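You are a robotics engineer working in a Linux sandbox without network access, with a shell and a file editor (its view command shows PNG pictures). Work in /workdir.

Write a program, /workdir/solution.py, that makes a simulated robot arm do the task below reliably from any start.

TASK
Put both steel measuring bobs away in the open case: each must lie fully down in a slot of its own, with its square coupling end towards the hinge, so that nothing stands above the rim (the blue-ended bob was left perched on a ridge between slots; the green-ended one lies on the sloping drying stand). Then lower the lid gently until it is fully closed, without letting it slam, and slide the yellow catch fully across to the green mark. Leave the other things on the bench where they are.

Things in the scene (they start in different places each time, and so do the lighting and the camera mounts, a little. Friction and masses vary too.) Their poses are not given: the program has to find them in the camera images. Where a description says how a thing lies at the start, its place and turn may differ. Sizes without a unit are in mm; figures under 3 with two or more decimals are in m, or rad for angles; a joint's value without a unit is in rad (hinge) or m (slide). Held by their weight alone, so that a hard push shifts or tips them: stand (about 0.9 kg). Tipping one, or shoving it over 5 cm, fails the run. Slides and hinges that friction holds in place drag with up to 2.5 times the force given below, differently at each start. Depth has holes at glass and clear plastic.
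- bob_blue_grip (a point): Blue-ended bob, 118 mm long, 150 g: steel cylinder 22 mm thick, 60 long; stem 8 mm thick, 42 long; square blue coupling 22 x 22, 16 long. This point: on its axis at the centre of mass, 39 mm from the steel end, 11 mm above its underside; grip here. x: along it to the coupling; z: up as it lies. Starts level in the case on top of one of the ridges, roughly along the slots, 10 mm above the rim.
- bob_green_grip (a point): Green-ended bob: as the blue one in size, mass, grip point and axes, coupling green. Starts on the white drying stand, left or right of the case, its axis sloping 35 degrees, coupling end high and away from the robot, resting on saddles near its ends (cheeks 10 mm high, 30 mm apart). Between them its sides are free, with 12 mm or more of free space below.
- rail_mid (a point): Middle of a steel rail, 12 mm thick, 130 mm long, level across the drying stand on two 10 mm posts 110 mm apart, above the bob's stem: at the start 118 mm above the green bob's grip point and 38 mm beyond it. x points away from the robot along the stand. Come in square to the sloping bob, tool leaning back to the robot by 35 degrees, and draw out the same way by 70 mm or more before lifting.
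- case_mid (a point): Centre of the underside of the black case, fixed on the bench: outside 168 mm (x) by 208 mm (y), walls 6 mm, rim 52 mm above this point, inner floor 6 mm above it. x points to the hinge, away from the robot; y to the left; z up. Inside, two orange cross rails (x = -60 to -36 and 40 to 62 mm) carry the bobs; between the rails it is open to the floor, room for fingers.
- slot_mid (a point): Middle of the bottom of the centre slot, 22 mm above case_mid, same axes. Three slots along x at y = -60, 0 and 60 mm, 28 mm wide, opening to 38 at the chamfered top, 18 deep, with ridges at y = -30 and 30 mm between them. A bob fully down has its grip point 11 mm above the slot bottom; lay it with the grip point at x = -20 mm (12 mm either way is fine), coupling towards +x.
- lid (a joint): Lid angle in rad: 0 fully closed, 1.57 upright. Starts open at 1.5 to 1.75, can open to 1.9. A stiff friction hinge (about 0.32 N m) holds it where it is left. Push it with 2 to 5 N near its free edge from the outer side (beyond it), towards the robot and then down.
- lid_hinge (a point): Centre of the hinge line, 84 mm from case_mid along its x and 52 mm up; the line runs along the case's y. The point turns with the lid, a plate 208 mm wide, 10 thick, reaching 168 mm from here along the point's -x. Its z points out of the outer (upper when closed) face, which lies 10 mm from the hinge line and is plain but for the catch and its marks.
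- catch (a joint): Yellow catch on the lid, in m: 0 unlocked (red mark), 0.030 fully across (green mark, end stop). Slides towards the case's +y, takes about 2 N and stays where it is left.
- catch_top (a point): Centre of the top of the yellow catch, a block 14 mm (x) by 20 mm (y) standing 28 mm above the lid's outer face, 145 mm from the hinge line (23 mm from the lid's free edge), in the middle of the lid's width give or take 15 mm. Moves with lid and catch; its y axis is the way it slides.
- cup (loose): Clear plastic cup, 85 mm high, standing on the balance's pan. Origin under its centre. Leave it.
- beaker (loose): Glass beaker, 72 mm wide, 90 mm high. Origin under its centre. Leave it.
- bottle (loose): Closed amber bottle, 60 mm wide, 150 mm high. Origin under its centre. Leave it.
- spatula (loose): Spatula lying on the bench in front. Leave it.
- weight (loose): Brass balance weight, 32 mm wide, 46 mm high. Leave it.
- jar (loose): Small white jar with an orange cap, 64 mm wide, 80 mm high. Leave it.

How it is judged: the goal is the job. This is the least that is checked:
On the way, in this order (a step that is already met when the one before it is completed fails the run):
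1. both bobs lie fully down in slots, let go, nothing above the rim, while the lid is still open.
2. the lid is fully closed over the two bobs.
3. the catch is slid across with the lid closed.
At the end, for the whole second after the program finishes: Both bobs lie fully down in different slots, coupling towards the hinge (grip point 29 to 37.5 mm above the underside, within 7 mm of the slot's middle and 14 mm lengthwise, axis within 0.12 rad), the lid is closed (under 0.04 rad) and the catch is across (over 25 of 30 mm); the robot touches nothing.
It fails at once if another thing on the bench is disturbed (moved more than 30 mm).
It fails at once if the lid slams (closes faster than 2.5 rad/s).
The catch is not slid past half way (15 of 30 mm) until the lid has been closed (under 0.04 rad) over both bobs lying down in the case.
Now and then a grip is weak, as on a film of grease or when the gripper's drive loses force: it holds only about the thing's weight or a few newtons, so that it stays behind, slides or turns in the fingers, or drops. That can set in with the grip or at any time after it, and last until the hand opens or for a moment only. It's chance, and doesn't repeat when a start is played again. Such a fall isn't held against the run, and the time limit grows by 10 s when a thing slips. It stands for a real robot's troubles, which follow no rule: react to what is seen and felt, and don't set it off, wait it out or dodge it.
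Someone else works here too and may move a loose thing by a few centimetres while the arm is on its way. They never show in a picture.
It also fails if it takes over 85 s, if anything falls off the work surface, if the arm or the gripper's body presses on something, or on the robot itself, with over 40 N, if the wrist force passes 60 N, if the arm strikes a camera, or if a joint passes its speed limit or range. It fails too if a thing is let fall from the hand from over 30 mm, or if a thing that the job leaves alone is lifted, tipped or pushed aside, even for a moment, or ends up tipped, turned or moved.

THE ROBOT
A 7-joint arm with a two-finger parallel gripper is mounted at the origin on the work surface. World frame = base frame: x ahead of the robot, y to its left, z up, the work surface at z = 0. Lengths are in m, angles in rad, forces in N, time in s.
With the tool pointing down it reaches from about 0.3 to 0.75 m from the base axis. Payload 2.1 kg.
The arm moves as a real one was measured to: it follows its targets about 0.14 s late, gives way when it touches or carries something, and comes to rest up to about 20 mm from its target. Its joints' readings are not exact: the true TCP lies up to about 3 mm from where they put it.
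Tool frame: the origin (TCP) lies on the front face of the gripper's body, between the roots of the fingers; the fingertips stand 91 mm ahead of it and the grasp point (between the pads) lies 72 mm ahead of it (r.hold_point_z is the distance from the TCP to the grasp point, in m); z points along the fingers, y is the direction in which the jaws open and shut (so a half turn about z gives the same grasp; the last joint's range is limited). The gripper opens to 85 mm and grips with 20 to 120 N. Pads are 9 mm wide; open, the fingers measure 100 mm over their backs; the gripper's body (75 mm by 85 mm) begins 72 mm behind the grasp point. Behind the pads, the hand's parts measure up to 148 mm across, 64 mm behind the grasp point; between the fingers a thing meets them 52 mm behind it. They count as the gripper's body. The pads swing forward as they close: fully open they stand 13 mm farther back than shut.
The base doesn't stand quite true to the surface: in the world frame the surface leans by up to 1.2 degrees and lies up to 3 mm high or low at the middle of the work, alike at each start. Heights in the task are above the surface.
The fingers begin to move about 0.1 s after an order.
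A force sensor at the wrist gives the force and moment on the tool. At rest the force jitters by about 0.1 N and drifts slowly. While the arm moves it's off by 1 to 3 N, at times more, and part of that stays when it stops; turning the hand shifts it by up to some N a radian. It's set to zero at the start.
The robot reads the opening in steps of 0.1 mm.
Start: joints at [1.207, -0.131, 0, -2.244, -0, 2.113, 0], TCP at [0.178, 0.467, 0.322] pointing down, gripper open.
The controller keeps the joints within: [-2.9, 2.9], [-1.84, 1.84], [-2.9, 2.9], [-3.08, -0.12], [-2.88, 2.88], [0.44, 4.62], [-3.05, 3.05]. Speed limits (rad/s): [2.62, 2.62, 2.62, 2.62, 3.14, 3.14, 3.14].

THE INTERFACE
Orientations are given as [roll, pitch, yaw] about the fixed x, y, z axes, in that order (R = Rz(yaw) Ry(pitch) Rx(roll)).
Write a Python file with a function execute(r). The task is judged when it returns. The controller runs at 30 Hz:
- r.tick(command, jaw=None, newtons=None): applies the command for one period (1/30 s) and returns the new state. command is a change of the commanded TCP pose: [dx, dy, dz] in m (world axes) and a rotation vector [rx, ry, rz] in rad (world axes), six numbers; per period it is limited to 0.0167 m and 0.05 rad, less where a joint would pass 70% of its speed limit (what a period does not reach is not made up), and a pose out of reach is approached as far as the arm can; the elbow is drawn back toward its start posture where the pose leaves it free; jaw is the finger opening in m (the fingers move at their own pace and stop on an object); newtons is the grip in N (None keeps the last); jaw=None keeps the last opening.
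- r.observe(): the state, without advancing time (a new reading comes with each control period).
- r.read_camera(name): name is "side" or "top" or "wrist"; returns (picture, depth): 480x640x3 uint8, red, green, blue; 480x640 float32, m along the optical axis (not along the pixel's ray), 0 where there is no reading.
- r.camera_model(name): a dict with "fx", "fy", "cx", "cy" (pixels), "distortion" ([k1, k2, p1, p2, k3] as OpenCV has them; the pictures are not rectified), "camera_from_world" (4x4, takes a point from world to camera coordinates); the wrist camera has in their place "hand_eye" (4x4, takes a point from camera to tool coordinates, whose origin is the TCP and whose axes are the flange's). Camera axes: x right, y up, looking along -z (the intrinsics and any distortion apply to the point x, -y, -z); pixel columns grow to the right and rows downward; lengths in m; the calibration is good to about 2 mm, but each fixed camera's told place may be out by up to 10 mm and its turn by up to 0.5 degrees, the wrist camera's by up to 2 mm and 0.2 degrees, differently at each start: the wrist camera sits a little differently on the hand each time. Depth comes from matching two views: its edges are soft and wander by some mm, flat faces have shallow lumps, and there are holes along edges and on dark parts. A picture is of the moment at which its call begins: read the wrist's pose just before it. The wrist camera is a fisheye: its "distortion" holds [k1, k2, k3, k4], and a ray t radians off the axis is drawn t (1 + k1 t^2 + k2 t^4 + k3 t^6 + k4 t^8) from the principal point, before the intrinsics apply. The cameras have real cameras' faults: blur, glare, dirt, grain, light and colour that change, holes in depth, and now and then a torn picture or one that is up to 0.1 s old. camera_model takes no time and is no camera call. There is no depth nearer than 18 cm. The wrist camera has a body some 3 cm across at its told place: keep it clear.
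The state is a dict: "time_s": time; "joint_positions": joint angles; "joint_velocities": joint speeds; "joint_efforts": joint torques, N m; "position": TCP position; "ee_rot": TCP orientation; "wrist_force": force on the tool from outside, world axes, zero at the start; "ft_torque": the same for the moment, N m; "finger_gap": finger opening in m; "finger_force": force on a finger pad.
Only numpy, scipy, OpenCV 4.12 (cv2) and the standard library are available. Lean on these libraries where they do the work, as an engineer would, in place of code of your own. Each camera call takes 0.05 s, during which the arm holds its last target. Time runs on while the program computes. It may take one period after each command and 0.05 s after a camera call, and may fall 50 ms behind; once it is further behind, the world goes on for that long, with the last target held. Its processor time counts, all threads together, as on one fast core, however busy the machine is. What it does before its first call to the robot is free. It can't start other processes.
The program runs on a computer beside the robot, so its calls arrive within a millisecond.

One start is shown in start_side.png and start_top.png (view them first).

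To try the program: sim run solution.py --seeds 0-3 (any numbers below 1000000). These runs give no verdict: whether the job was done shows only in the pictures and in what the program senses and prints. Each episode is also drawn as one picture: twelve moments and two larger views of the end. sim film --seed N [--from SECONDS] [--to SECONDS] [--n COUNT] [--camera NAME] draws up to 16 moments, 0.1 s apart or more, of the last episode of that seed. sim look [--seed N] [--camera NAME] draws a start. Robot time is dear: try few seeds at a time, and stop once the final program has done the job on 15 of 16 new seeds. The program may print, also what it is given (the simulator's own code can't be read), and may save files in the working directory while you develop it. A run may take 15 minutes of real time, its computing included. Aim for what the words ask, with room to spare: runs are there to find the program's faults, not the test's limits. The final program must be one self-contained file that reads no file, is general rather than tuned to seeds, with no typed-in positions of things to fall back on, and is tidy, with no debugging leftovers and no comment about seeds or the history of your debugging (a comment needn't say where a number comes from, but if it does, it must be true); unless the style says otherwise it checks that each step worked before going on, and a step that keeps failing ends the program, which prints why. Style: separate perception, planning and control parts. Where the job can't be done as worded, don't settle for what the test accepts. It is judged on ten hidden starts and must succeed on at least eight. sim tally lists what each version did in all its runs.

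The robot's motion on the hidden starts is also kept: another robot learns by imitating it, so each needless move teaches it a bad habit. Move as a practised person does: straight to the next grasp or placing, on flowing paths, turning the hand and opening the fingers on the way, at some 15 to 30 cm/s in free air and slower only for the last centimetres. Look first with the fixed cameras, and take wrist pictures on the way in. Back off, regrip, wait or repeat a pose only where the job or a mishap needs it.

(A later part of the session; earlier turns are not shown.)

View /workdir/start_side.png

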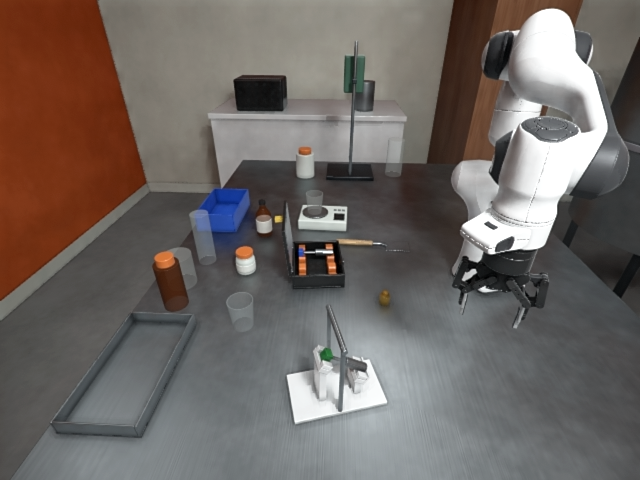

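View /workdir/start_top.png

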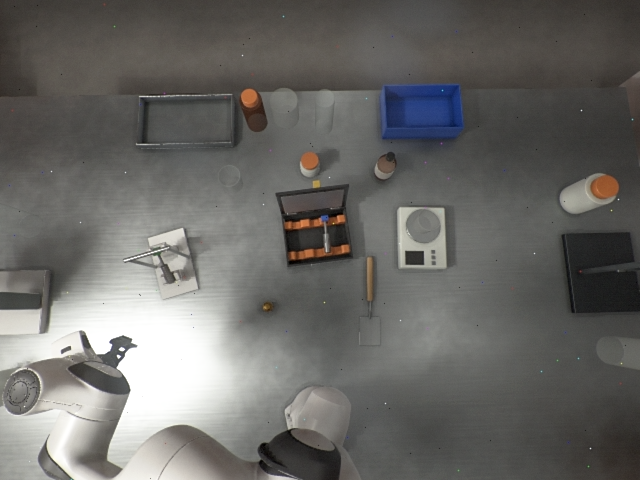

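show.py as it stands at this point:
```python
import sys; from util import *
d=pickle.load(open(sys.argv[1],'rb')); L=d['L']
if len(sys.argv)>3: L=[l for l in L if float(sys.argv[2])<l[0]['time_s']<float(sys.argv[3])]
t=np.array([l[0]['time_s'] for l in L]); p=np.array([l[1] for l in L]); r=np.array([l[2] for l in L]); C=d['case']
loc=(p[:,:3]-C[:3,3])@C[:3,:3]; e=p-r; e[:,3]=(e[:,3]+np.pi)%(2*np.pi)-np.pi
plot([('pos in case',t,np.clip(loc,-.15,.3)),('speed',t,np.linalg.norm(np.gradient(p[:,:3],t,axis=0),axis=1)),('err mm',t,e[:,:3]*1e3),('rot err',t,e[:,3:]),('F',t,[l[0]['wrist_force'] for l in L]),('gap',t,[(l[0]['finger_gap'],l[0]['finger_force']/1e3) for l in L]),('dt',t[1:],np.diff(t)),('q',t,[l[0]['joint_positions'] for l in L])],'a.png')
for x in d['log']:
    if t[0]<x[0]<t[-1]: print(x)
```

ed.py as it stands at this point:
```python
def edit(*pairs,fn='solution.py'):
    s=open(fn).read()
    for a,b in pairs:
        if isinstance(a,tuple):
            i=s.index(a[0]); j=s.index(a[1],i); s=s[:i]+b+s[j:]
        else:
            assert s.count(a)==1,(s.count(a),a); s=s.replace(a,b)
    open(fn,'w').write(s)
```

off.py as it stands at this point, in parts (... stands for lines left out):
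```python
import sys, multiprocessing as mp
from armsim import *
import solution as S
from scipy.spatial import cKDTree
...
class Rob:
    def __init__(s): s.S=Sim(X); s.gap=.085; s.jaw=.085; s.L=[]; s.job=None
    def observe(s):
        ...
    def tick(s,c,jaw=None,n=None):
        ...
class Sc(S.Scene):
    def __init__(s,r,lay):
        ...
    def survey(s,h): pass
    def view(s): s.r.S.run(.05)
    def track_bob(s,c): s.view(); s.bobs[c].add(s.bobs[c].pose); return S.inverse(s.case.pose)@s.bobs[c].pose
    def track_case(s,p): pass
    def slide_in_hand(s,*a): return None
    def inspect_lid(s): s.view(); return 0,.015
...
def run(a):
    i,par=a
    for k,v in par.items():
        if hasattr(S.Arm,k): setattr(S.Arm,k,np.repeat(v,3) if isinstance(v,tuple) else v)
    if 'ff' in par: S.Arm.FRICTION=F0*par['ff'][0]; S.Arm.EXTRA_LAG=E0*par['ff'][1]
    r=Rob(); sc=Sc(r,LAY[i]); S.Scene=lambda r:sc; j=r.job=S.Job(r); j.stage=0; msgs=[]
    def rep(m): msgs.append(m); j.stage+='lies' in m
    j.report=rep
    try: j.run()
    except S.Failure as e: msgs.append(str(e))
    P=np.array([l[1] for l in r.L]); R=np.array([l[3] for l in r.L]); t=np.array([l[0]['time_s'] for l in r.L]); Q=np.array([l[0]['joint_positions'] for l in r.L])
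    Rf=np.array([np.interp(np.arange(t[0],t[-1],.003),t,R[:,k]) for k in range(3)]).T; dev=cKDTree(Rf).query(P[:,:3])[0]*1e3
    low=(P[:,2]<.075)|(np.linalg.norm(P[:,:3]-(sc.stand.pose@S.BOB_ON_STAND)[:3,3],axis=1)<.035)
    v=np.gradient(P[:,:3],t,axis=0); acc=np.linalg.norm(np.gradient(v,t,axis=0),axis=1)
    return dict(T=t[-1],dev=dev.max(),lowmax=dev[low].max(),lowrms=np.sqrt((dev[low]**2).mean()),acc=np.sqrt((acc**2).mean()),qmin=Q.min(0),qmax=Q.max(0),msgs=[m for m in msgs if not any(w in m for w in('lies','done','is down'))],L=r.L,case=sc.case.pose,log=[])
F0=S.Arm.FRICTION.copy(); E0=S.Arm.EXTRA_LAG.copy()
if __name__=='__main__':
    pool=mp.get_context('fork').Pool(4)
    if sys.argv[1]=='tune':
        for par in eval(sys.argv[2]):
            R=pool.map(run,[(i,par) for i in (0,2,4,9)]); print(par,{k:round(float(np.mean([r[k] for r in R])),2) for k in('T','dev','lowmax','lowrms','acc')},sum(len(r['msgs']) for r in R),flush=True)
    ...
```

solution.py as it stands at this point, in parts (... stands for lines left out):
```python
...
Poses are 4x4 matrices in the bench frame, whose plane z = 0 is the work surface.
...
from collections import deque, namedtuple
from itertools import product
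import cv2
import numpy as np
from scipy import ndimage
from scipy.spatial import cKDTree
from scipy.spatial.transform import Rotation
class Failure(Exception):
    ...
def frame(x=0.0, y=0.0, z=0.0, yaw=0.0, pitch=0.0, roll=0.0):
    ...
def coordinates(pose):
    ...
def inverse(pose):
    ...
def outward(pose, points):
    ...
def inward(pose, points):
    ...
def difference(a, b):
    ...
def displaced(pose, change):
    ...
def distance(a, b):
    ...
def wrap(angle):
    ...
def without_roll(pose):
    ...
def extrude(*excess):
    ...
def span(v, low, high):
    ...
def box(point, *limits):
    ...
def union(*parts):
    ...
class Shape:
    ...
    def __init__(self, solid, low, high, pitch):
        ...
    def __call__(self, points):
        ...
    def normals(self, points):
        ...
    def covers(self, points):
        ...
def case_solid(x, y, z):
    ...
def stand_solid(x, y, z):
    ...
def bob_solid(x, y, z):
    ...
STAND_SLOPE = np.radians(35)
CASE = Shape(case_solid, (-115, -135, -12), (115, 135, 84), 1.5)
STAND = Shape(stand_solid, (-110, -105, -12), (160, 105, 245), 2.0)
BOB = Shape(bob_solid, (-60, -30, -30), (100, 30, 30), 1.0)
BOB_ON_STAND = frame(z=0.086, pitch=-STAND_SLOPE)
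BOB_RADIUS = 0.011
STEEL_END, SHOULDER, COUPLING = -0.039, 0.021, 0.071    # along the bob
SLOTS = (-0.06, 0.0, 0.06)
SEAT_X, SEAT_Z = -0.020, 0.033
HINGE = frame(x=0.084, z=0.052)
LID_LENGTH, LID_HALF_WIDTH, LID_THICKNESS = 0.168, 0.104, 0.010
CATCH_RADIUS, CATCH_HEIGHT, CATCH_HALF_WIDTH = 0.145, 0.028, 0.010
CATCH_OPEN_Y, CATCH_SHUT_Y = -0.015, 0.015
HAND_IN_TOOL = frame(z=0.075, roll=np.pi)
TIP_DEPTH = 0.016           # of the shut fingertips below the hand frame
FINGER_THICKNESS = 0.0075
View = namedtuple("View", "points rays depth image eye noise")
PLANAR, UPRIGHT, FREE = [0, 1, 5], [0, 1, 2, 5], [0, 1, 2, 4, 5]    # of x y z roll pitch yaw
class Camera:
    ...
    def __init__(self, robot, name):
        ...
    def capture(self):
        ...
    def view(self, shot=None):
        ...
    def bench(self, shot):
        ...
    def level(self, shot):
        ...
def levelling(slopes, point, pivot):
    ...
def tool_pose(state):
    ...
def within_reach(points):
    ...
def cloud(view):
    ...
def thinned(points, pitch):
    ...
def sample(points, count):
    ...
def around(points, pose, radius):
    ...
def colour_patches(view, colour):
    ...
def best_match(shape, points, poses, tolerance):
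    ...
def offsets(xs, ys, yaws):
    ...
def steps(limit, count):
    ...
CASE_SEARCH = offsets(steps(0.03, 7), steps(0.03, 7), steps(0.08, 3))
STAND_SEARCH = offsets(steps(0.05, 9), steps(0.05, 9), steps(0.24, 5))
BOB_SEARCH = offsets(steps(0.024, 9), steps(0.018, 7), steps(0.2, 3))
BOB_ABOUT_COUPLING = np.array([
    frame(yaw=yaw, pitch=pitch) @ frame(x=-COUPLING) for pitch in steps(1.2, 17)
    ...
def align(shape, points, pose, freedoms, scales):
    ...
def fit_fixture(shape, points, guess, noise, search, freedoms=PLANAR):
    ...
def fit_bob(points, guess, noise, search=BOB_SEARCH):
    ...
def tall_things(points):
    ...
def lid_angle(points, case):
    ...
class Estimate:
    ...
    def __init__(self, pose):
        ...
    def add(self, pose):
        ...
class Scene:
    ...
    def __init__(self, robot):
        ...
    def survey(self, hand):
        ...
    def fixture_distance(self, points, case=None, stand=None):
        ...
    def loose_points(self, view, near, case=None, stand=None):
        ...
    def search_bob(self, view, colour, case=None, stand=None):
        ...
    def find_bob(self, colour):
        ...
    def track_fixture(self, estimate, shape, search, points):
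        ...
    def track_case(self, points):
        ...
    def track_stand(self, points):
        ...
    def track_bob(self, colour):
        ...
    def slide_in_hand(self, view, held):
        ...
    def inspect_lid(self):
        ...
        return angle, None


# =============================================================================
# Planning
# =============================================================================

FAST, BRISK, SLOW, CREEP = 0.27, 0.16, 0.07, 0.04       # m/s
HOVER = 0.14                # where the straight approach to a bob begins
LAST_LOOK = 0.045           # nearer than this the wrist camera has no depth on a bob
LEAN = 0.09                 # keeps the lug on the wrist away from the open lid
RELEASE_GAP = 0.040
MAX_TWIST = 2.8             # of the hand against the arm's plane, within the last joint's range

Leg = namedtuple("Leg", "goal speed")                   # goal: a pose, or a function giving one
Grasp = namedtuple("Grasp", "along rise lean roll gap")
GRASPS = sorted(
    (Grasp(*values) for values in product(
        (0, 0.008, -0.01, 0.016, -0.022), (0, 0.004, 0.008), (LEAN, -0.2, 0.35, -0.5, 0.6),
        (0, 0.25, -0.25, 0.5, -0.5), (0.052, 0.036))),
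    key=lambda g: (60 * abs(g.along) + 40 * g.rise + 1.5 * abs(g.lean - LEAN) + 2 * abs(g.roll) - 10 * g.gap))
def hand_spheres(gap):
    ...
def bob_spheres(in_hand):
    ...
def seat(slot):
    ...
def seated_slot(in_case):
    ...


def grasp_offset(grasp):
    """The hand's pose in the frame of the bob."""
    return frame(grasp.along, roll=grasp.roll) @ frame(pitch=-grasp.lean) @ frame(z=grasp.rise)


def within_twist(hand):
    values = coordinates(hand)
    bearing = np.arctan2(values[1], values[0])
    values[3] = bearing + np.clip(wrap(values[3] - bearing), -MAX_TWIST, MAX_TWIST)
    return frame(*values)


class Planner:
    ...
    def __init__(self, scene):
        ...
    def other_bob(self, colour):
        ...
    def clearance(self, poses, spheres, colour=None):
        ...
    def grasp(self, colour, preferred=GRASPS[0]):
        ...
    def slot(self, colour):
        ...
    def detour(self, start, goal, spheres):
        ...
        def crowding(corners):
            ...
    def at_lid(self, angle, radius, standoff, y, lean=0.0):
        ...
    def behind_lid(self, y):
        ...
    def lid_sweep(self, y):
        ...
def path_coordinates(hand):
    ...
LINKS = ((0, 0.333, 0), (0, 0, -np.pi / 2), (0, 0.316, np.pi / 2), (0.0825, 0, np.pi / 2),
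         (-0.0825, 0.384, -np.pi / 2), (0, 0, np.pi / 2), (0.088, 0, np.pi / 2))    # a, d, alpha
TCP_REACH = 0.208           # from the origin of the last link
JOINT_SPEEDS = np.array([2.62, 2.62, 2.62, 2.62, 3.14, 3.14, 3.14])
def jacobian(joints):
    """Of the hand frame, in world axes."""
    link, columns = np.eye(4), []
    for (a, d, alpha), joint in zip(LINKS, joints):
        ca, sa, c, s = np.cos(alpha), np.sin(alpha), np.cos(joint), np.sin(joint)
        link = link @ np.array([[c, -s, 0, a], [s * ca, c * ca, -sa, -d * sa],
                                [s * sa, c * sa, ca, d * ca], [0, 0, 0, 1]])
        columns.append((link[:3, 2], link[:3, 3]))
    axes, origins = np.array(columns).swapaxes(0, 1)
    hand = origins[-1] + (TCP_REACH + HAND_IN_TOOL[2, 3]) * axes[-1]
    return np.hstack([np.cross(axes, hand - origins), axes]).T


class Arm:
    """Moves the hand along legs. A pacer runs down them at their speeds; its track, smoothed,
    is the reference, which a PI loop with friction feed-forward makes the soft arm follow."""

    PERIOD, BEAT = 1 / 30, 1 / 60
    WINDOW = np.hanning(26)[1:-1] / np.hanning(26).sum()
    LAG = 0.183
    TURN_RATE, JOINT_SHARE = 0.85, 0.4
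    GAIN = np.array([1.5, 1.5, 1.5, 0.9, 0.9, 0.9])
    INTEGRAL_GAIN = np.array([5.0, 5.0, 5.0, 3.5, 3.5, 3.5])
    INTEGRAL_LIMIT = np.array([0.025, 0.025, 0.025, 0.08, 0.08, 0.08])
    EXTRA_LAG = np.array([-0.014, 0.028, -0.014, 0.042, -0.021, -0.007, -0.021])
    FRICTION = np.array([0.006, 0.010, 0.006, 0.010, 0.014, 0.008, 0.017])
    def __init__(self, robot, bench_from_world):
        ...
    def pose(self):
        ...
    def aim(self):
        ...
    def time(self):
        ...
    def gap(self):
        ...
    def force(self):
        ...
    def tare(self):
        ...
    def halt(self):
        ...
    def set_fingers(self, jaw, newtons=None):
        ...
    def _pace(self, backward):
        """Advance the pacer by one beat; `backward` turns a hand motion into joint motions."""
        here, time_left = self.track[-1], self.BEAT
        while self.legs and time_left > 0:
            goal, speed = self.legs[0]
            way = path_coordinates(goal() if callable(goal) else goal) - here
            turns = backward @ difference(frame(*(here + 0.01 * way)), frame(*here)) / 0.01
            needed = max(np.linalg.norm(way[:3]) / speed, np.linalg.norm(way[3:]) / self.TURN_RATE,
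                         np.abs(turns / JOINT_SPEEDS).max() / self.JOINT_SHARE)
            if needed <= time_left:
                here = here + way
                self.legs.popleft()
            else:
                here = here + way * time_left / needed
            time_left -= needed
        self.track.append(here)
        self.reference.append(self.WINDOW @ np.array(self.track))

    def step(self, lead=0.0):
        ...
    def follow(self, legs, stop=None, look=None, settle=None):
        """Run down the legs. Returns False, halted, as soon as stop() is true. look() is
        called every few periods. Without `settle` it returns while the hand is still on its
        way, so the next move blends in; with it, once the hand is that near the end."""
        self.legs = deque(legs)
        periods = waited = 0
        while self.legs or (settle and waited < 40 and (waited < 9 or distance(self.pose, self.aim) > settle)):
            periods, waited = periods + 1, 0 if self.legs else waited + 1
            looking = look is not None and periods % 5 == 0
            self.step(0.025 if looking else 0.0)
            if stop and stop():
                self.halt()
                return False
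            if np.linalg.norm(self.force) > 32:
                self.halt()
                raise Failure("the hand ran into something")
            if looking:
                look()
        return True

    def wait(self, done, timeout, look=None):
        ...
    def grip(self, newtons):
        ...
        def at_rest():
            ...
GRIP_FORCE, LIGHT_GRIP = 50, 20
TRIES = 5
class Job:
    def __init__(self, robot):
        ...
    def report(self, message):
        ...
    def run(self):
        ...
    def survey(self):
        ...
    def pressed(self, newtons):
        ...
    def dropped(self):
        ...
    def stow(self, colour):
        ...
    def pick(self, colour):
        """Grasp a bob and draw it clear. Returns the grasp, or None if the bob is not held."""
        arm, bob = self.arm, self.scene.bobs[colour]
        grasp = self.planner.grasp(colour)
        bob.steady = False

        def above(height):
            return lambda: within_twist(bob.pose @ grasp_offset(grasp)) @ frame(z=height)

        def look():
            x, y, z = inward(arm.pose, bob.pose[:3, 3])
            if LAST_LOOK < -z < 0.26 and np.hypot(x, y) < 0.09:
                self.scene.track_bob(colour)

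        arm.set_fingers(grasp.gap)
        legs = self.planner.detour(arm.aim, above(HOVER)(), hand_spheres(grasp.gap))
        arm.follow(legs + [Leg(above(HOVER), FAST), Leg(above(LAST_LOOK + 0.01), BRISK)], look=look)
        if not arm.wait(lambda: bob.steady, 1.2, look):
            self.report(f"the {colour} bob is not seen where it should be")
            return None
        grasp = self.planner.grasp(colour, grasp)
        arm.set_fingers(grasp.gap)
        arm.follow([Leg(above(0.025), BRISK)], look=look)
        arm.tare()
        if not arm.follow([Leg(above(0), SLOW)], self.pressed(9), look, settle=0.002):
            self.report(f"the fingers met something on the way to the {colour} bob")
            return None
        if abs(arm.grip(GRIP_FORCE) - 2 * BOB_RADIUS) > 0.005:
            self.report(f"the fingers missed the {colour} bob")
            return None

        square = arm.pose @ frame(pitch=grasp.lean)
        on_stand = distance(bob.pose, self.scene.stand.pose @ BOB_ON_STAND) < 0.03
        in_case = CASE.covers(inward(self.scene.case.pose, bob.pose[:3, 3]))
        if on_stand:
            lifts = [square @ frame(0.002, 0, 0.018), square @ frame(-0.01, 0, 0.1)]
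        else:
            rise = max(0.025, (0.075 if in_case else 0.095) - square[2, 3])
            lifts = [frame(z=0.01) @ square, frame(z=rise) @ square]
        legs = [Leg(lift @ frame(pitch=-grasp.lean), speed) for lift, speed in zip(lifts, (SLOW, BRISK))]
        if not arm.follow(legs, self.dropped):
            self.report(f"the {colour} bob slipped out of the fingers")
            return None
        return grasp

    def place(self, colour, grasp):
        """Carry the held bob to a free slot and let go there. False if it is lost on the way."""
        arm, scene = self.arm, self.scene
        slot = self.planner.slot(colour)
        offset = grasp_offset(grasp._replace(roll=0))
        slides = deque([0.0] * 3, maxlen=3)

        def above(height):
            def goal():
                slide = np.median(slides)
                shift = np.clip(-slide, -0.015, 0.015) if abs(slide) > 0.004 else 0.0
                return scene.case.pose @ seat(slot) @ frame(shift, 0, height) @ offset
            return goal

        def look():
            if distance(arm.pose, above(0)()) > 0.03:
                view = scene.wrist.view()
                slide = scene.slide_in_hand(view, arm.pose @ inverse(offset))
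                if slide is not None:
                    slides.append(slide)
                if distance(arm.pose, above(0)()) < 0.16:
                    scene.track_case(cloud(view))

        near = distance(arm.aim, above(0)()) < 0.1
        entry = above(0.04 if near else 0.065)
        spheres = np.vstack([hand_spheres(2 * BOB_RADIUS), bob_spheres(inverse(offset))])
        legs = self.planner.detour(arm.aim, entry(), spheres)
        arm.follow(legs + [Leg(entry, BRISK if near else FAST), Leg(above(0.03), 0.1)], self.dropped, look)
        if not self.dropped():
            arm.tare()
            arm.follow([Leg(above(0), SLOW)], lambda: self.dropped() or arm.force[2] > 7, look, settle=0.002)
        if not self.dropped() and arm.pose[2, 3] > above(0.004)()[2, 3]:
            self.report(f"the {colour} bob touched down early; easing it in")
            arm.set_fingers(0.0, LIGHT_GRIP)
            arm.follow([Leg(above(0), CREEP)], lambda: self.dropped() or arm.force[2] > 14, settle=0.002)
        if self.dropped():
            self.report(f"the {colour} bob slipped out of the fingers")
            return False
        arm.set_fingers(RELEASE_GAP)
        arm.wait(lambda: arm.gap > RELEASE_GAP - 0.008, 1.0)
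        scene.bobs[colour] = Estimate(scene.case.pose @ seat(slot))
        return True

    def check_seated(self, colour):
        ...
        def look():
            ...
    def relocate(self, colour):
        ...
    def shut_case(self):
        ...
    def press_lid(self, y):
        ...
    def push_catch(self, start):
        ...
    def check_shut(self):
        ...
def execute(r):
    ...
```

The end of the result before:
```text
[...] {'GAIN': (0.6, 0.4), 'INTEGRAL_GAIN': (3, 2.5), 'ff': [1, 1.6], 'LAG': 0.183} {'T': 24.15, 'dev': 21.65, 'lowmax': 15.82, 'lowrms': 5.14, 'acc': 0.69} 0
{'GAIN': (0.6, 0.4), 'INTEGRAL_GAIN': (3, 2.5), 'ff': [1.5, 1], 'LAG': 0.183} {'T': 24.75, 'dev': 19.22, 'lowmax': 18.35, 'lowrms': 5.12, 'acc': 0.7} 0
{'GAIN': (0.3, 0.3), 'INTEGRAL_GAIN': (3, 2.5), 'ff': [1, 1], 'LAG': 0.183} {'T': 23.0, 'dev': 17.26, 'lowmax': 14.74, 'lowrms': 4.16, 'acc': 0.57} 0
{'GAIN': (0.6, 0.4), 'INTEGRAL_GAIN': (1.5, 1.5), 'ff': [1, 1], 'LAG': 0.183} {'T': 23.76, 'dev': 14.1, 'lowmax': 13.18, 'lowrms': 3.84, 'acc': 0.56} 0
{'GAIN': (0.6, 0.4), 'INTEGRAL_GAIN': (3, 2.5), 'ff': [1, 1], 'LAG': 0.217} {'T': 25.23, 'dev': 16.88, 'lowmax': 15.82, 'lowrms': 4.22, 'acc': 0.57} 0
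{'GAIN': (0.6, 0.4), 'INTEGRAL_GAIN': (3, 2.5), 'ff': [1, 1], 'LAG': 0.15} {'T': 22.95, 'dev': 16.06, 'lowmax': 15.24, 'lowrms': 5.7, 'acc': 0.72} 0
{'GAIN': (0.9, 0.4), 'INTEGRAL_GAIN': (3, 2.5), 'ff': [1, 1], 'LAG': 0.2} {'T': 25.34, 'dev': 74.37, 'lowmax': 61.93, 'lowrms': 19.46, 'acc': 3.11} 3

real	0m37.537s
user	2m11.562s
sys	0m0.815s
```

```bash
cd /workdir; sed -i 's/GAIN = np.array(\[1.5, 1.5, 1.5, 0.9, 0.9, 0.9\])/GAIN = np.array([0.5, 0.5, 0.5, 0.4, 0.4, 0.4])/; s/\[5.0, 5.0, 5.0, 3.5, 3.5, 3.5\]/[2.0, 2.0, 2.0, 2.0, 2.0, 2.0]/; s/LAG = 0.183/LAG = 0.2/' solution.py; OMP_NUM_THREADS=1 python off.py all; sed -i "s/\[l\[0\]\['finger_gap'\]/[l[0]['finger_gap']/" show.py; python show.py data/off2.pkl
```

View /workdir/a.png

```text
0 {'T': 25.1, 'dev': 14.1, 'lowmax': 13.2, 'lowrms': 3.5} [-1.12 -0.62 -0.46 -2.91 -0.62  2.11 -0.14] [ 1.21  0.16  1.98 -2.11  0.08  2.97  1.73] []
1 {'T': 23.6, 'dev': 13.1, 'lowmax': 10.7, 'lowrms': 3.4} [ 0.09 -0.32 -0.3  -2.72 -1.94  2.11  0.  ] [ 1.21  0.35  0.58 -1.99  0.    3.01  2.11] []
2 {'T': 24.9, 'dev': 15.7, 'lowmax': 15.7, 'lowrms': 3.9} [ 0.07 -0.65 -2.09 -2.75 -0.12  2.11 -1.47] [ 1.53  0.24  0.03 -1.96  0.76  3.26  0.23] []
3 {'T': 25.3, 'dev': 15.7, 'lowmax': 15.7, 'lowrms': 3.5} [-0.3  -0.74 -1.74 -3.07 -0.09  2.11 -1.65] [ 1.21  0.43  0.2  -1.64  0.46  3.07  0.12] []
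4 {'T': 23.5, 'dev': 16.2, 'lowmax': 15.4, 'lowrms': 4.0} [-0.26 -0.46 -0.46 -2.64 -1.55  2.11 -0.13] [ 1.21  0.4   0.54 -1.68  0.16  2.88  2.1 ] []
5 {'T': 26.0, 'dev': 16.0, 'lowmax': 14.2, 'lowrms': 3.5} [-0.92 -0.74 -0.38 -3.05 -0.89  2.11 -0.03] [ 1.21  0.41  1.75 -1.66  0.11  3.55  1.57] []
6 {'T': 23.7, 'dev': 12.2, 'lowmax': 9.6, 'lowrms': 3.3} [-0.41 -0.7  -1.86 -3.01 -0.22  2.11 -1.46] [ 1.21  0.1   0.29 -2.1   0.35  3.16  0.34] []
7 {'T': 25.3, 'dev': 14.9, 'lowmax': 13.4, 'lowrms': 3.5} [-0.23 -0.45 -0.42 -2.86 -1.53  2.11 -0.07] [ 1.21  0.38  1.1  -1.71  0.15  2.85  2.29] []
8 {'T': 23.0, 'dev': 14.8, 'lowmax': 11.9, 'lowrms': 4.0} [ 0.2  -0.28 -0.32 -2.7  -1.71  2.11  0.  ] [ 1.21  0.39  0.7  -1.69  0.08  2.88  2.18] []
9 {'T': 23.9, 'dev': 14.4, 'lowmax': 12.9, 'lowrms': 3.7} [-0.02 -0.32 -0.41 -2.72 -1.45  2.09 -0.21] [ 1.21  0.53  0.68 -1.48  0.18  2.87  2.18] []
10 {'T': 23.1, 'dev': 15.4, 'lowmax': 11.6, 'lowrms': 3.9} [-0.05 -0.33 -0.38 -2.67 -1.72  2.11  0.  ] [ 1.21  0.37  0.56 -1.82  0.1   2.86  2.18] []
11 {'T': 25.8, 'dev': 15.5, 'lowmax': 13.2, 'lowrms': 3.5} [-1.08 -0.66 -0.45 -2.94 -0.91  2.05 -0.11] [ 1.21  0.6   1.77 -1.36  0.2   3.28  1.8 ] []
```

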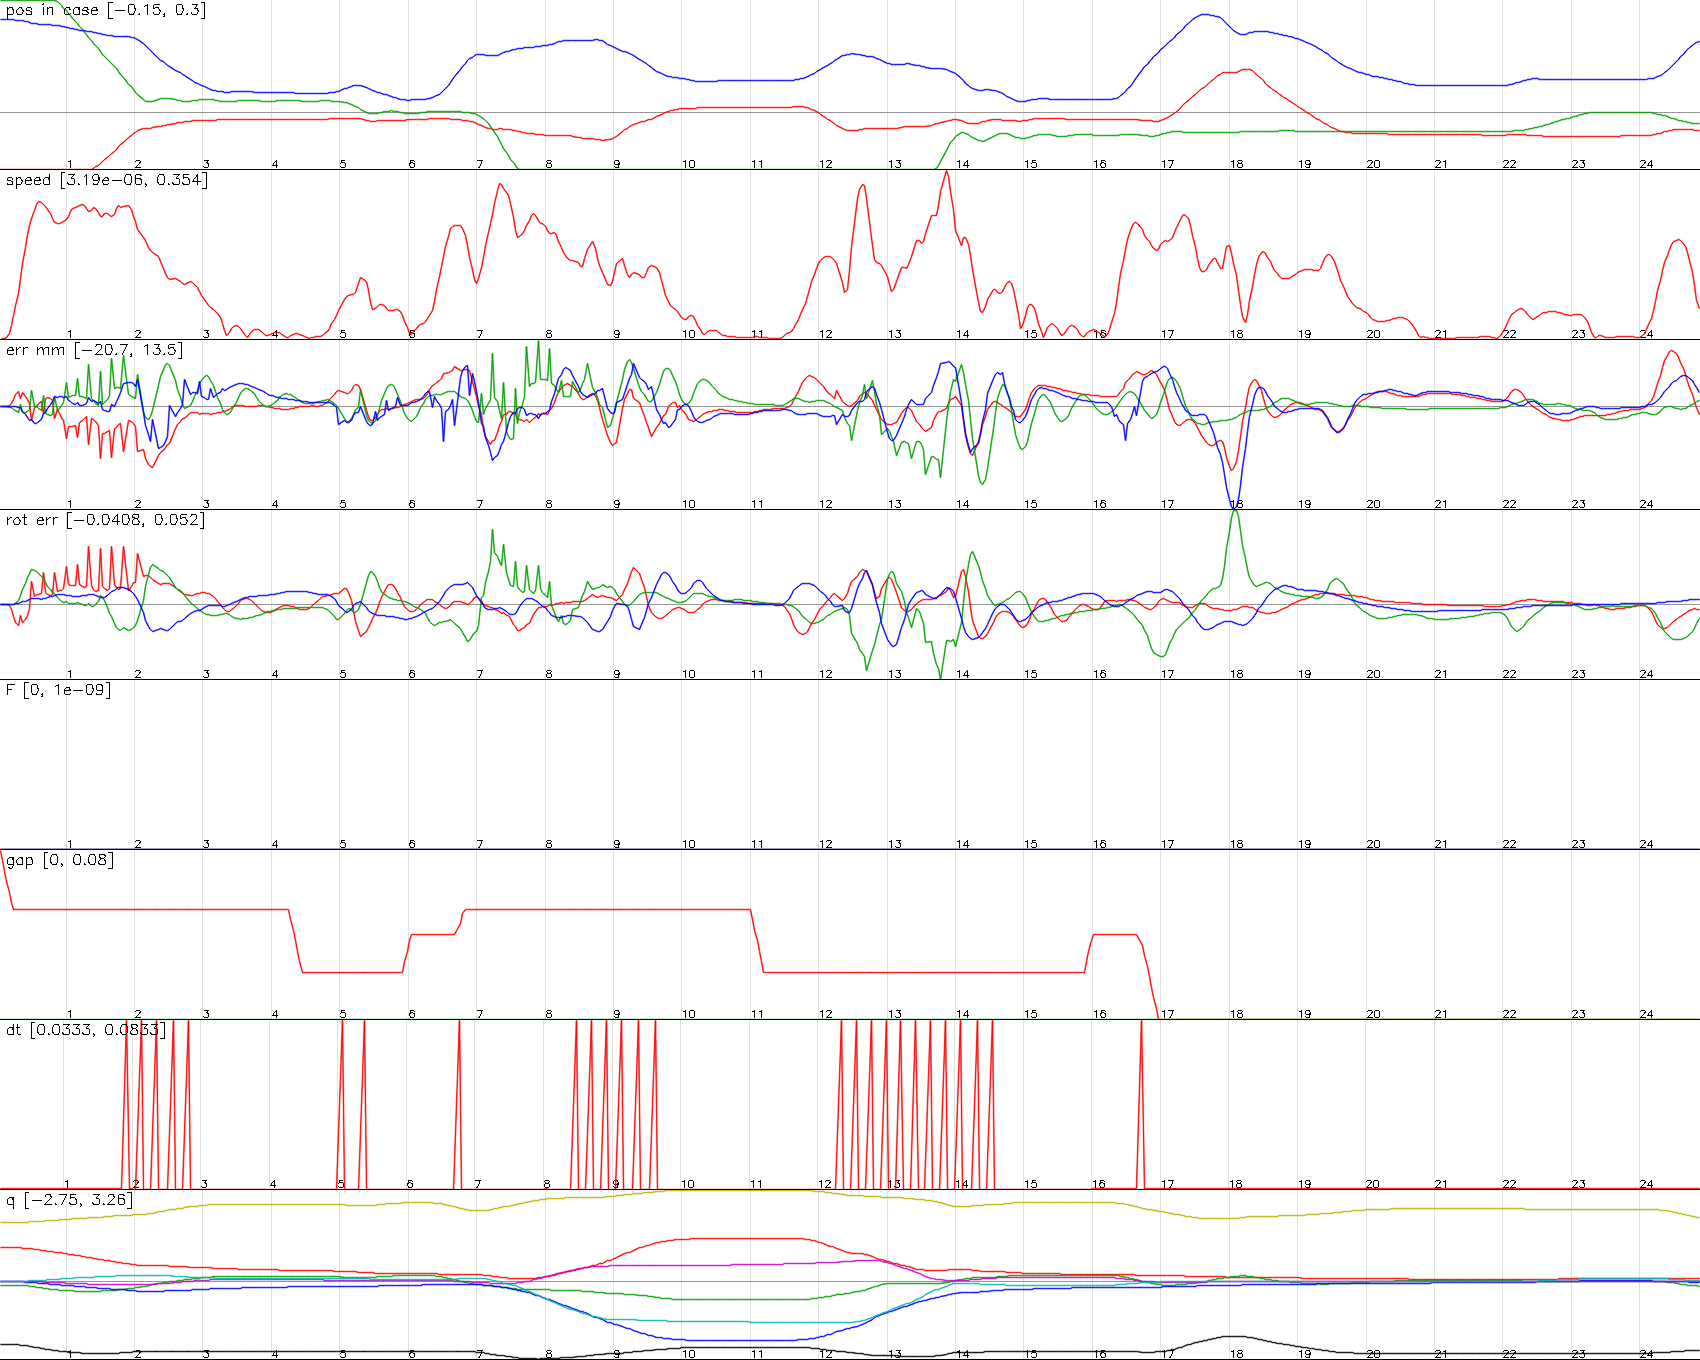

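```bash
cd /workdir; cat > e5.py <<'E'
from ed import edit
edit(
('FAST, BRISK, SLOW, CREEP = 0.27, 0.16, 0.07, 0.04 ','FAST, BRISK, SLOW, CREEP = 0.27, 0.16, 0.07, 0.03 '),
('LEAN = 0.09 ','LEAN = 0.04 '),
('''Leg = namedtuple("Leg", "goal speed")                   # goal: a pose, or a function giving one''',
'''# A straight move to a goal (a pose, or a function giving one), slowing to its arrival speed.
Leg = namedtuple("Leg", "goal speed arrival", defaults=[np.inf])'''),
('''    WINDOW = np.hanning(26)[1:-1] / np.hanning(26).sum()
''','''    WINDOW = np.convolve(np.ones(27) / 27, np.ones(10) / 10)    # does not excite the arm's sway
'''),
('TURN_RATE, JOINT_SHARE = 0.85, 0.4','TURN_RATE, JOINT_SHARE, BRAKING = 0.85, 0.4, 0.3'),
('goal, speed = self.legs[0]','goal, speed, arrival = self.legs[0]'),
('''            needed = max(np.linalg.norm(way[:3]) / speed,''','''            length = np.linalg.norm(way[:3])
            speed = min(speed, np.sqrt(arrival ** 2 + 2 * self.BRAKING * length))
            needed = max(length / speed,'''),
('(waited < 9 or','(waited < 15 or'),('waited < 40','waited < 45'),
('''def within_twist(hand):''','''def straightened(hand, angle):
    """The hand turned up to `angle` towards upright, which spares the elbow and the wrist."""
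    return hand @ frame(pitch=-np.clip(coordinates(hand)[4], -angle, 0))


def within_twist(hand):'''),
('''            return lambda: within_twist(bob.pose @ grasp_offset(grasp)) @ frame(z=height)
''','''            return lambda: straightened(within_twist(bob.pose @ grasp_offset(grasp)) @ frame(z=height),
                                        3 * max(0, height - 0.03))
'''),
('[Leg(above(HOVER), FAST), Leg(above(LAST_LOOK + 0.01), BRISK)]','[Leg(above(HOVER), FAST, BRISK), Leg(above(LAST_LOOK), BRISK, 0.1)]'),
('''        arm.follow([Leg(above(0.025), BRISK)], look=look)
        arm.tare()
        if not arm.follow([Leg(above(0), SLOW)], self''','''        arm.tare()
        if not arm.follow([Leg(above(0.015), 0.1, SLOW), Leg(above(0), 0.05)], self'''),
('square @ frame(-0.01, 0, 0.1)]','square @ frame(-0.008, 0, 0.09, pitch=0.2)]'),
('Leg(entry, BRISK if near else FAST), Leg(above(0.03), 0.1)]','Leg(entry, 0.1 if near else FAST, SLOW), Leg(above(0.022), 0.1, SLOW)]'),
('''            arm.follow([Leg(above(0), SLOW)], lambda: self.dropped() or arm.force[2] > 7, look, settle=0.002)''',
'''            arm.follow([Leg(above(0.008), 0.05), Leg(above(0), CREEP)],
                       lambda: self.dropped() or arm.force[2] > 7, look, settle=0.002)'''),
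('entry = above(0.04 if near else 0.065)','entry = above(0.04 if near else 0.075)'),
)
E
python e5.py; OMP_NUM_THREADS=1 python off.py all; python show.py data/off2.pkl; OMP_NUM_THREADS=1 python off.py tune "[dict(GAIN=g,INTEGRAL_GAIN=i,ff=f,LAG=l) for g,i,f,l in [((.5,.4),(2,2),[1,1],.2),((.5,.4),(2,2),[0,0],.2),((.5,.4),(2,2),[.5,1],.2),((.5,.4),(2,2),[1,0],.2),((.5,.4),(2,2),[0,1],.2),((.5,.4),(3,2),[.5,1],.2),((.5,.4),(1.2,1.2),[.5,1],.2),((.5,.4),(2,2),[.5,1],.167),((.5,.4),(2,2),[.5,1],.233),((.3,.3),(2,2),[.5,1],.2),((.7,.4),(2,2),[.5,1],.2),((.5,.2),(2,1),[.5,1],.2)]]"
```

View /workdir/a.png

```text
0 {'T': 27.5, 'dev': 19.2, 'lowmax': 11.3, 'lowrms': 2.9} [-0.29 -0.54 -0.54 -2.84 -1.34  2.11 -0.15] [ 1.21  0.26  0.63 -2.12  0.14  2.77  2.15] []
1 {'T': 27.3, 'dev': 17.1, 'lowmax': 8.7, 'lowrms': 2.5} [ 0.12 -0.28 -0.33 -2.61 -1.77  2.11  0.  ] [ 1.21  0.33  0.22 -2.01  0.06  2.98  1.99] []
2 {'T': 27.6, 'dev': 19.4, 'lowmax': 10.3, 'lowrms': 2.7} [-0.47 -0.3  -0.44 -2.62 -0.08  2.11 -1.96] [ 1.21  0.35  0.19 -1.97  1.52  2.79  0.19] []
3 {'T': 29.2, 'dev': 17.2, 'lowmax': 10.7, 'lowrms': 2.7} [-0.42 -0.52 -1.71 -2.96 -0.1   2.11 -1.95] [ 1.21  0.41  0.24 -1.65  0.89  2.96  0.08] []
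4 {'T': 28.5, 'dev': 20.0, 'lowmax': 10.4, 'lowrms': 2.8} [-0.26 -0.42 -0.46 -2.59 -1.4   2.11 -0.13] [ 1.21  0.38  0.28 -1.7   0.15  2.72  1.99] []
5 {'T': 29.7, 'dev': 13.1, 'lowmax': 10.5, 'lowrms': 2.9} [-0.94 -0.66 -0.38 -2.93 -1.03  2.11 -0.02] [ 1.21  0.39  1.69 -1.68  0.12  3.49  1.65] []
6 {'T': 28.4, 'dev': 15.8, 'lowmax': 6.0, 'lowrms': 2.5} [-0.74 -0.52 -1.11 -2.88 -0.17  2.11 -2.2 ] [ 1.21  0.2   0.51 -2.11  1.52  2.8   0.29] []
7 {'T': 28.7, 'dev': 17.4, 'lowmax': 9.3, 'lowrms': 3.0} [-0.13 -0.36 -0.42 -2.79 -1.41  2.11 -0.07] [ 1.21  0.37  0.56 -1.72  0.15  2.71  2.2 ] []
8 {'T': 27.7, 'dev': 14.6, 'lowmax': 11.3, 'lowrms': 2.8} [ 0.2  -0.21 -0.32 -2.58 -1.58  2.11  0.  ] [ 1.21  0.37  0.31 -1.71  0.1   2.77  2.07] []
9 {'T': 28.4, 'dev': 17.1, 'lowmax': 9.2, 'lowrms': 3.0} [-0.03 -0.28 -0.4  -2.65 -1.32  2.11 -0.21] [ 1.21  0.51  0.36 -1.5   0.16  2.73  2.08] []
10 {'T': 26.3, 'dev': 14.1, 'lowmax': 10.1, 'lowrms': 3.1} [-0.04 -0.3  -0.38 -2.63 -1.59  2.11  0.  ] [ 1.21  0.38  0.26 -1.83  0.13  2.79  2.06] []
11 {'T': 29.3, 'dev': 16.1, 'lowmax': 9.1, 'lowrms': 3.0} [-0.21 -0.35 -0.44 -2.82 -1.62  2.07 -0.12] [ 1.21  0.59  0.6  -1.38  0.18  2.79  2.17] []
{'GAIN': (0.5, 0.4), 'INTEGRAL_GAIN': (2, 2), 'ff': [1, 1], 'LAG': 0.2} {'T': 27.98, 'dev': 18.92, 'lowmax': 10.29, 'lowrms': 2.84, 'acc': 0.38} 0
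{'GAIN': (0.5, 0.4), 'INTEGRAL_GAIN': (2, 2), 'ff': [0, 0], 'LAG': 0.2} {'T': 24.14, 'dev': 10.86, 'lowmax': 10.07, 'lowrms': 2.68, 'acc': 0.35} 0
{'GAIN': (0.5, 0.4), 'INTEGRAL_GAIN': (2, 2), 'ff': [0.5, 1], 'LAG': 0.2} {'T': 26.78, 'dev': 15.65, 'lowmax': 7.88, 'lowrms': 2.64, 'acc': 0.34} 0
{'GAIN': (0.5, 0.4), 'INTEGRAL_GAIN': (2, 2), 'ff': [1, 0], 'LAG': 0.2} {'T': 26.64, 'dev': 16.46, 'lowmax': 9.45, 'lowrms': 2.74, 'acc': 0.39} 0
{'GAIN': (0.5, 0.4), 'INTEGRAL_GAIN': (2, 2), 'ff': [0, 1], 'LAG': 0.2} {'T': 25.82, 'dev': 12.04, 'lowmax': 7.84, 'lowrms': 2.71, 'acc': 0.34} 0
{'GAIN': (0.5, 0.4), 'INTEGRAL_GAIN': (3, 2), 'ff': [0.5, 1], 'LAG': 0.2} {'T': 25.94, 'dev': 15.18, 'lowmax': 7.68, 'lowrms': 2.72, 'acc': 0.36} 0
{'GAIN': (0.5, 0.4), 'INTEGRAL_GAIN': (1.2, 1.2), 'ff': [0.5, 1], 'LAG': 0.2} {'T': 27.87, 'dev': 15.97, 'lowmax': 7.78, 'lowrms': 2.74, 'acc': 0.33} 0
{'GAIN': (0.5, 0.4), 'INTEGRAL_GAIN': (2, 2), 'ff': [0.5, 1], 'LAG': 0.167} {'T': 25.12, 'dev': 12.76, 'lowmax': 7.49, 'lowrms': 2.82, 'acc': 0.37} 0
{'GAIN': (0.5, 0.4), 'INTEGRAL_GAIN': (2, 2), 'ff': [0.5, 1], 'LAG': 0.233} {'T': 28.09, 'dev': 19.28, 'lowmax': 9.95, 'lowrms': 2.78, 'acc': 0.32} 0
{'GAIN': (0.3, 0.3), 'INTEGRAL_GAIN': (2, 2), 'ff': [0.5, 1], 'LAG': 0.2} {'T': 27.43, 'dev': 16.73, 'lowmax': 8.55, 'lowrms': 2.8, 'acc': 0.33} 0
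{'GAIN': (0.7, 0.4), 'INTEGRAL_GAIN': (2, 2), 'ff': [0.5, 1], 'LAG': 0.2} {'T': 26.25, 'dev': 14.87, 'lowmax': 7.55, 'lowrms': 2.56, 'acc': 0.37} 0
{'GAIN': (0.5, 0.2), 'INTEGRAL_GAIN': (2, 1), 'ff': [0.5, 1], 'LAG': 0.2} {'T': 26.77, 'dev': 15.87, 'lowmax': 8.54, 'lowrms': 2.96, 'acc': 0.34} 0
```

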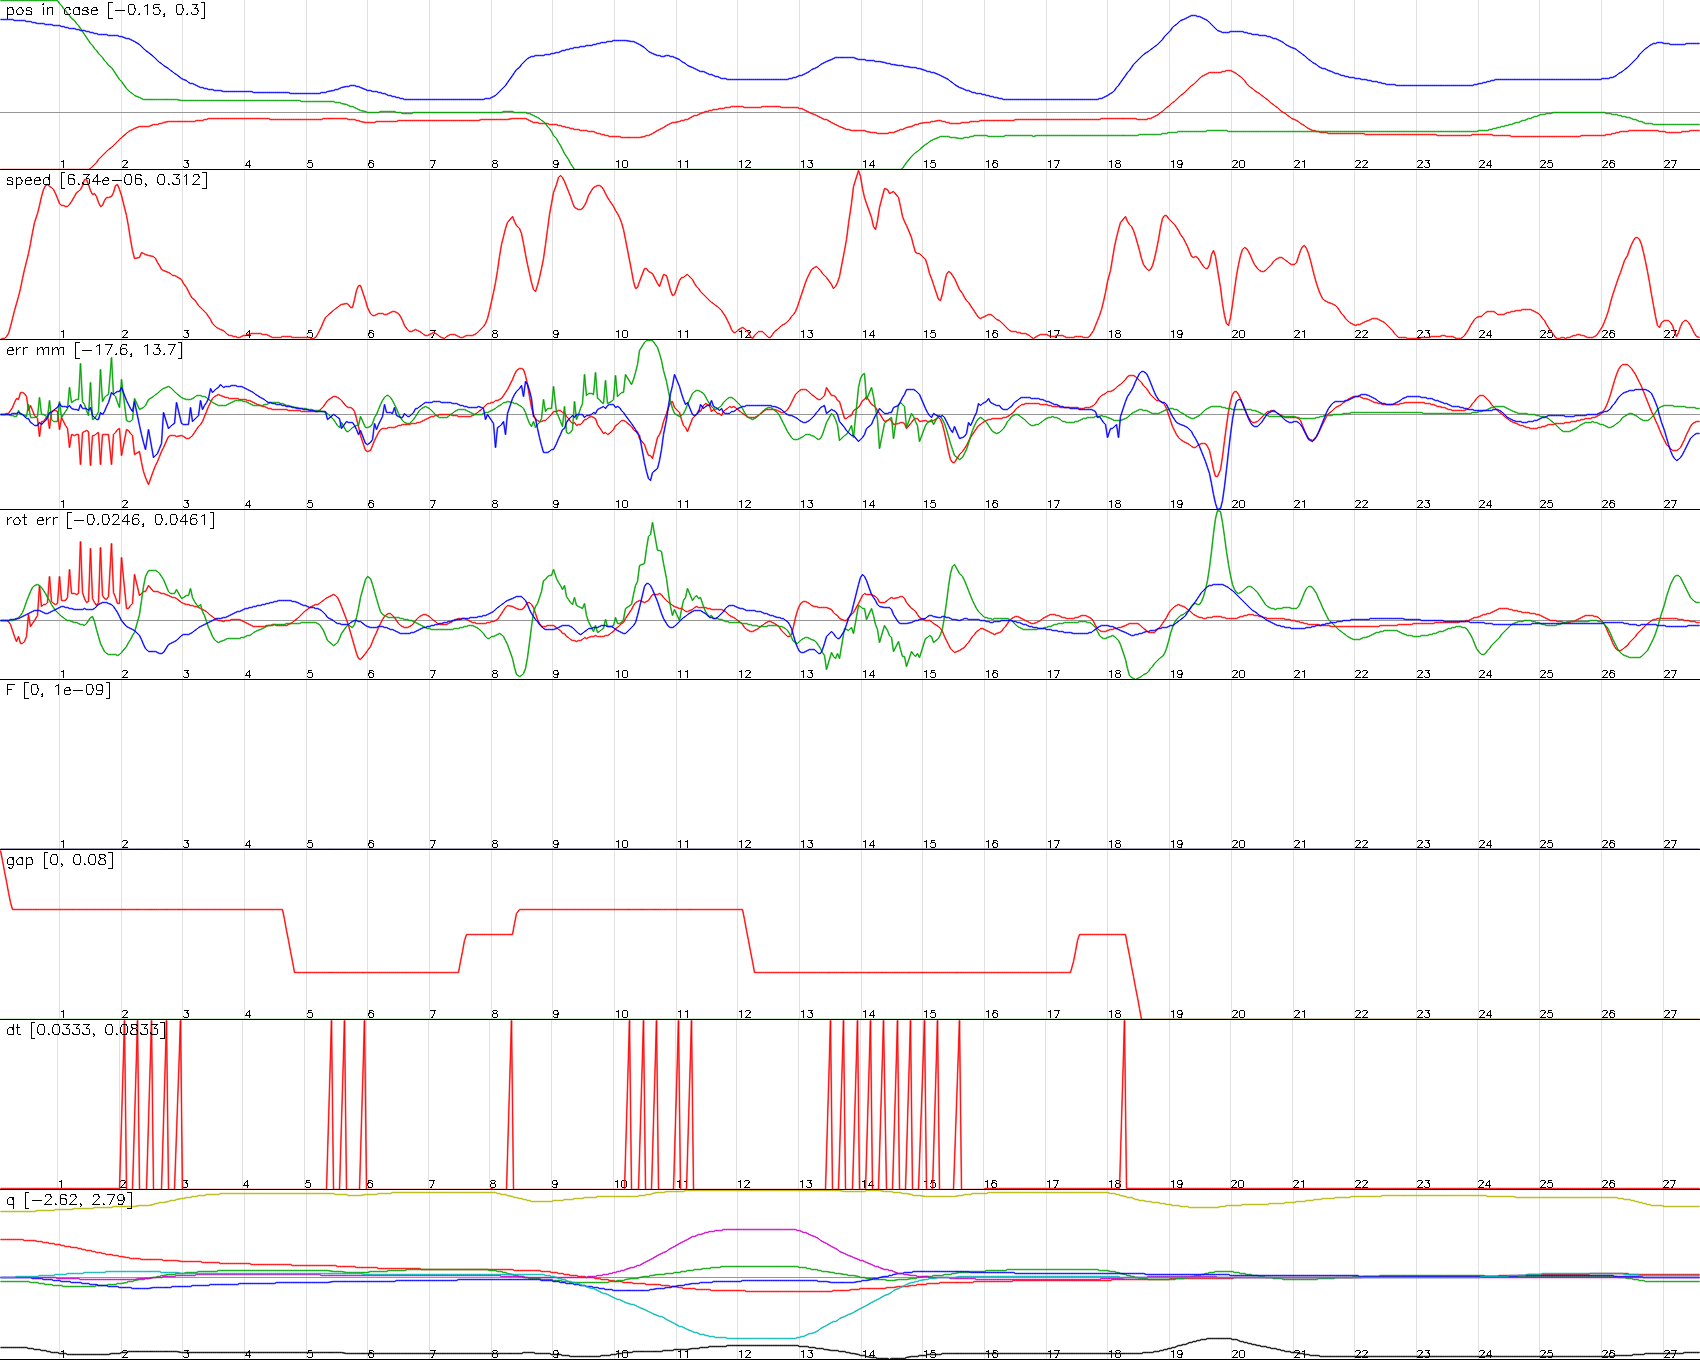

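```bash
cd /workdir; cat > e6.py <<'E'
from ed import edit
edit(("    v=np.gradient(P","""    lat=[]
    for T in (sc.case.pose@S.frame(-.018,.03,.051),sc.case.pose@S.seat(0),sc.stand.pose@S.BOB_ON_STAND,sc.case.pose@S.seat(.06*np.sign(LAY[i][2][1]-LAY[i][0][1]))):
        l=S.inward(T,P[:,:3]); k=(l[:,2]<(.02 if T[2,3]<.04 or T[2,3]>.07 else .008))&(abs(l[:,1])<.014)&(abs(l[:,0])<.03); lat.append([abs(l[k,0]).max(),abs(l[k,1]).max(),-l[k,2].min()])
    v=np.gradient(P"""),("return dict(T=t[-1],","return dict(lat=np.array(lat)*1e3,T=t[-1],"),
("sum(len(r['msgs']) for r in R),","np.mean([r['lat'] for r in R],0).round(1).tolist(),"),fn='off.py')
E
python e6.py; OMP_NUM_THREADS=1 python off.py tune "[dict(GAIN=g,INTEGRAL_GAIN=i,ff=f,LAG=l) for g,i,f,l in [((.6,.4),(2,2),[0,0],.2),((.6,.4),(2,2),[0,0],.167),((.6,.4),(3,2),[0,0],.2),((.6,.4),(3,3),[0,.5],.183),((.6,.4),(2,2),[0,.5],.183),((.6,.4),(2,2),[.3,.5],.183),((.6,.4),(2,2),[.3,.5],.15),((.6,.4),(3,3),[.3,.5],.167),((.6,.4),(2,2),[.6,0],.167),((.6,.4),(3,3),[.6,.5],.15),((.6,.8),(3,3),[.3,.3],.167),((.6,.4),(4,3),[.3,.3],.183)]]" | sed "s/'//g"
```

```text
{GAIN: (0.6, 0.4), INTEGRAL_GAIN: (2, 2), ff: [0, 0], LAG: 0.2} {T: 24.21, dev: 10.34, lowmax: 9.68, lowrms: 2.6, acc: 0.36} [[3.6, 2.3, 0.2], [3.1, 1.6, -0.1], [5.0, 8.3, 0.3], [3.6, 2.2, 0.2]]
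{GAIN: (0.6, 0.4), INTEGRAL_GAIN: (2, 2), ff: [0, 0], LAG: 0.167} {T: 23.75, dev: 11.6, lowmax: 9.88, lowrms: 2.79, acc: 0.39} [[4.4, 1.8, 1.2], [3.1, 2.2, 0.5], [4.6, 9.4, 1.2], [4.2, 2.0, 1.2]]
{GAIN: (0.6, 0.4), INTEGRAL_GAIN: (3, 2), ff: [0, 0], LAG: 0.2} {T: 24.11, dev: 10.26, lowmax: 7.61, lowrms: 2.55, acc: 0.37} [[3.4, 2.0, 0.1], [3.7, 1.9, 0.4], [4.1, 7.8, 0.9], [4.1, 2.4, 0.6]]
{GAIN: (0.6, 0.4), INTEGRAL_GAIN: (3, 3), ff: [0, 0.5], LAG: 0.183} {T: 24.31, dev: 9.72, lowmax: 7.0, lowrms: 2.65, acc: 0.39} [[3.8, 2.0, 0.2], [3.5, 2.3, 0.2], [4.0, 7.4, 1.2], [4.5, 2.5, 1.1]]
{GAIN: (0.6, 0.4), INTEGRAL_GAIN: (2, 2), ff: [0, 0.5], LAG: 0.183} {T: 24.37, dev: 9.64, lowmax: 9.2, lowrms: 2.73, acc: 0.37} [[4.0, 2.1, 0.5], [3.4, 2.1, -0.0], [5.5, 8.3, 0.5], [4.9, 2.1, 0.4]]
{GAIN: (0.6, 0.4), INTEGRAL_GAIN: (2, 2), ff: [0.3, 0.5], LAG: 0.183} {T: 24.99, dev: 10.07, lowmax: 8.19, lowrms: 2.61, acc: 0.36} [[3.5, 2.0, 0.6], [3.4, 2.4, -0.6], [4.9, 7.6, 0.3], [4.2, 2.3, -0.3]]
{GAIN: (0.6, 0.4), INTEGRAL_GAIN: (2, 2), ff: [0.3, 0.5], LAG: 0.15} {T: 25.23, dev: 10.37, lowmax: 8.24, lowrms: 2.77, acc: 0.38} [[3.1, 1.8, 1.0], [4.0, 2.8, -0.6], [4.3, 8.7, 1.4], [3.8, 2.4, 1.1]]
{GAIN: (0.6, 0.4), INTEGRAL_GAIN: (3, 3), ff: [0.3, 0.5], LAG: 0.167} {T: 24.15, dev: 9.68, lowmax: 7.47, lowrms: 2.73, acc: 0.4} [[3.5, 2.2, 0.2], [3.1, 2.7, -0.4], [4.2, 7.6, 1.0], [4.1, 2.7, 0.9]]
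{GAIN: (0.6, 0.4), INTEGRAL_GAIN: (2, 2), ff: [0.6, 0], LAG: 0.167} {T: 24.13, dev: 10.49, lowmax: 7.54, lowrms: 2.58, acc: 0.39} [[3.8, 2.0, 0.1], [3.0, 2.8, -0.8], [3.5, 7.7, 1.3], [3.2, 2.3, 0.5]]
{GAIN: (0.6, 0.4), INTEGRAL_GAIN: (3, 3), ff: [0.6, 0.5], LAG: 0.15} {T: 24.53, dev: 10.09, lowmax: 6.76, lowrms: 2.74, acc: 0.43} [[2.6, 2.5, 0.3], [3.2, 2.9, -0.6], [3.7, 7.3, 1.9], [3.1, 3.2, 1.7]]
{GAIN: (0.6, 0.8), INTEGRAL_GAIN: (3, 3), ff: [0.3, 0.3], LAG: 0.167} {T: 24.06, dev: 9.87, lowmax: 7.96, lowrms: 2.62, acc: 0.4} [[3.5, 2.3, 0.2], [3.4, 2.3, -0.4], [3.9, 8.1, 1.1], [3.3, 2.5, 1.0]]
{GAIN: (0.6, 0.4), INTEGRAL_GAIN: (4, 3), ff: [0.3, 0.3], LAG: 0.183} {T: 24.14, dev: 9.39, lowmax: 7.04, lowrms: 3.03, acc: 0.42} [[3.1, 2.5, 0.2], [3.5, 3.1, -0.2], [4.4, 7.2, 1.0], [4.2, 3.6, 1.1]]
```

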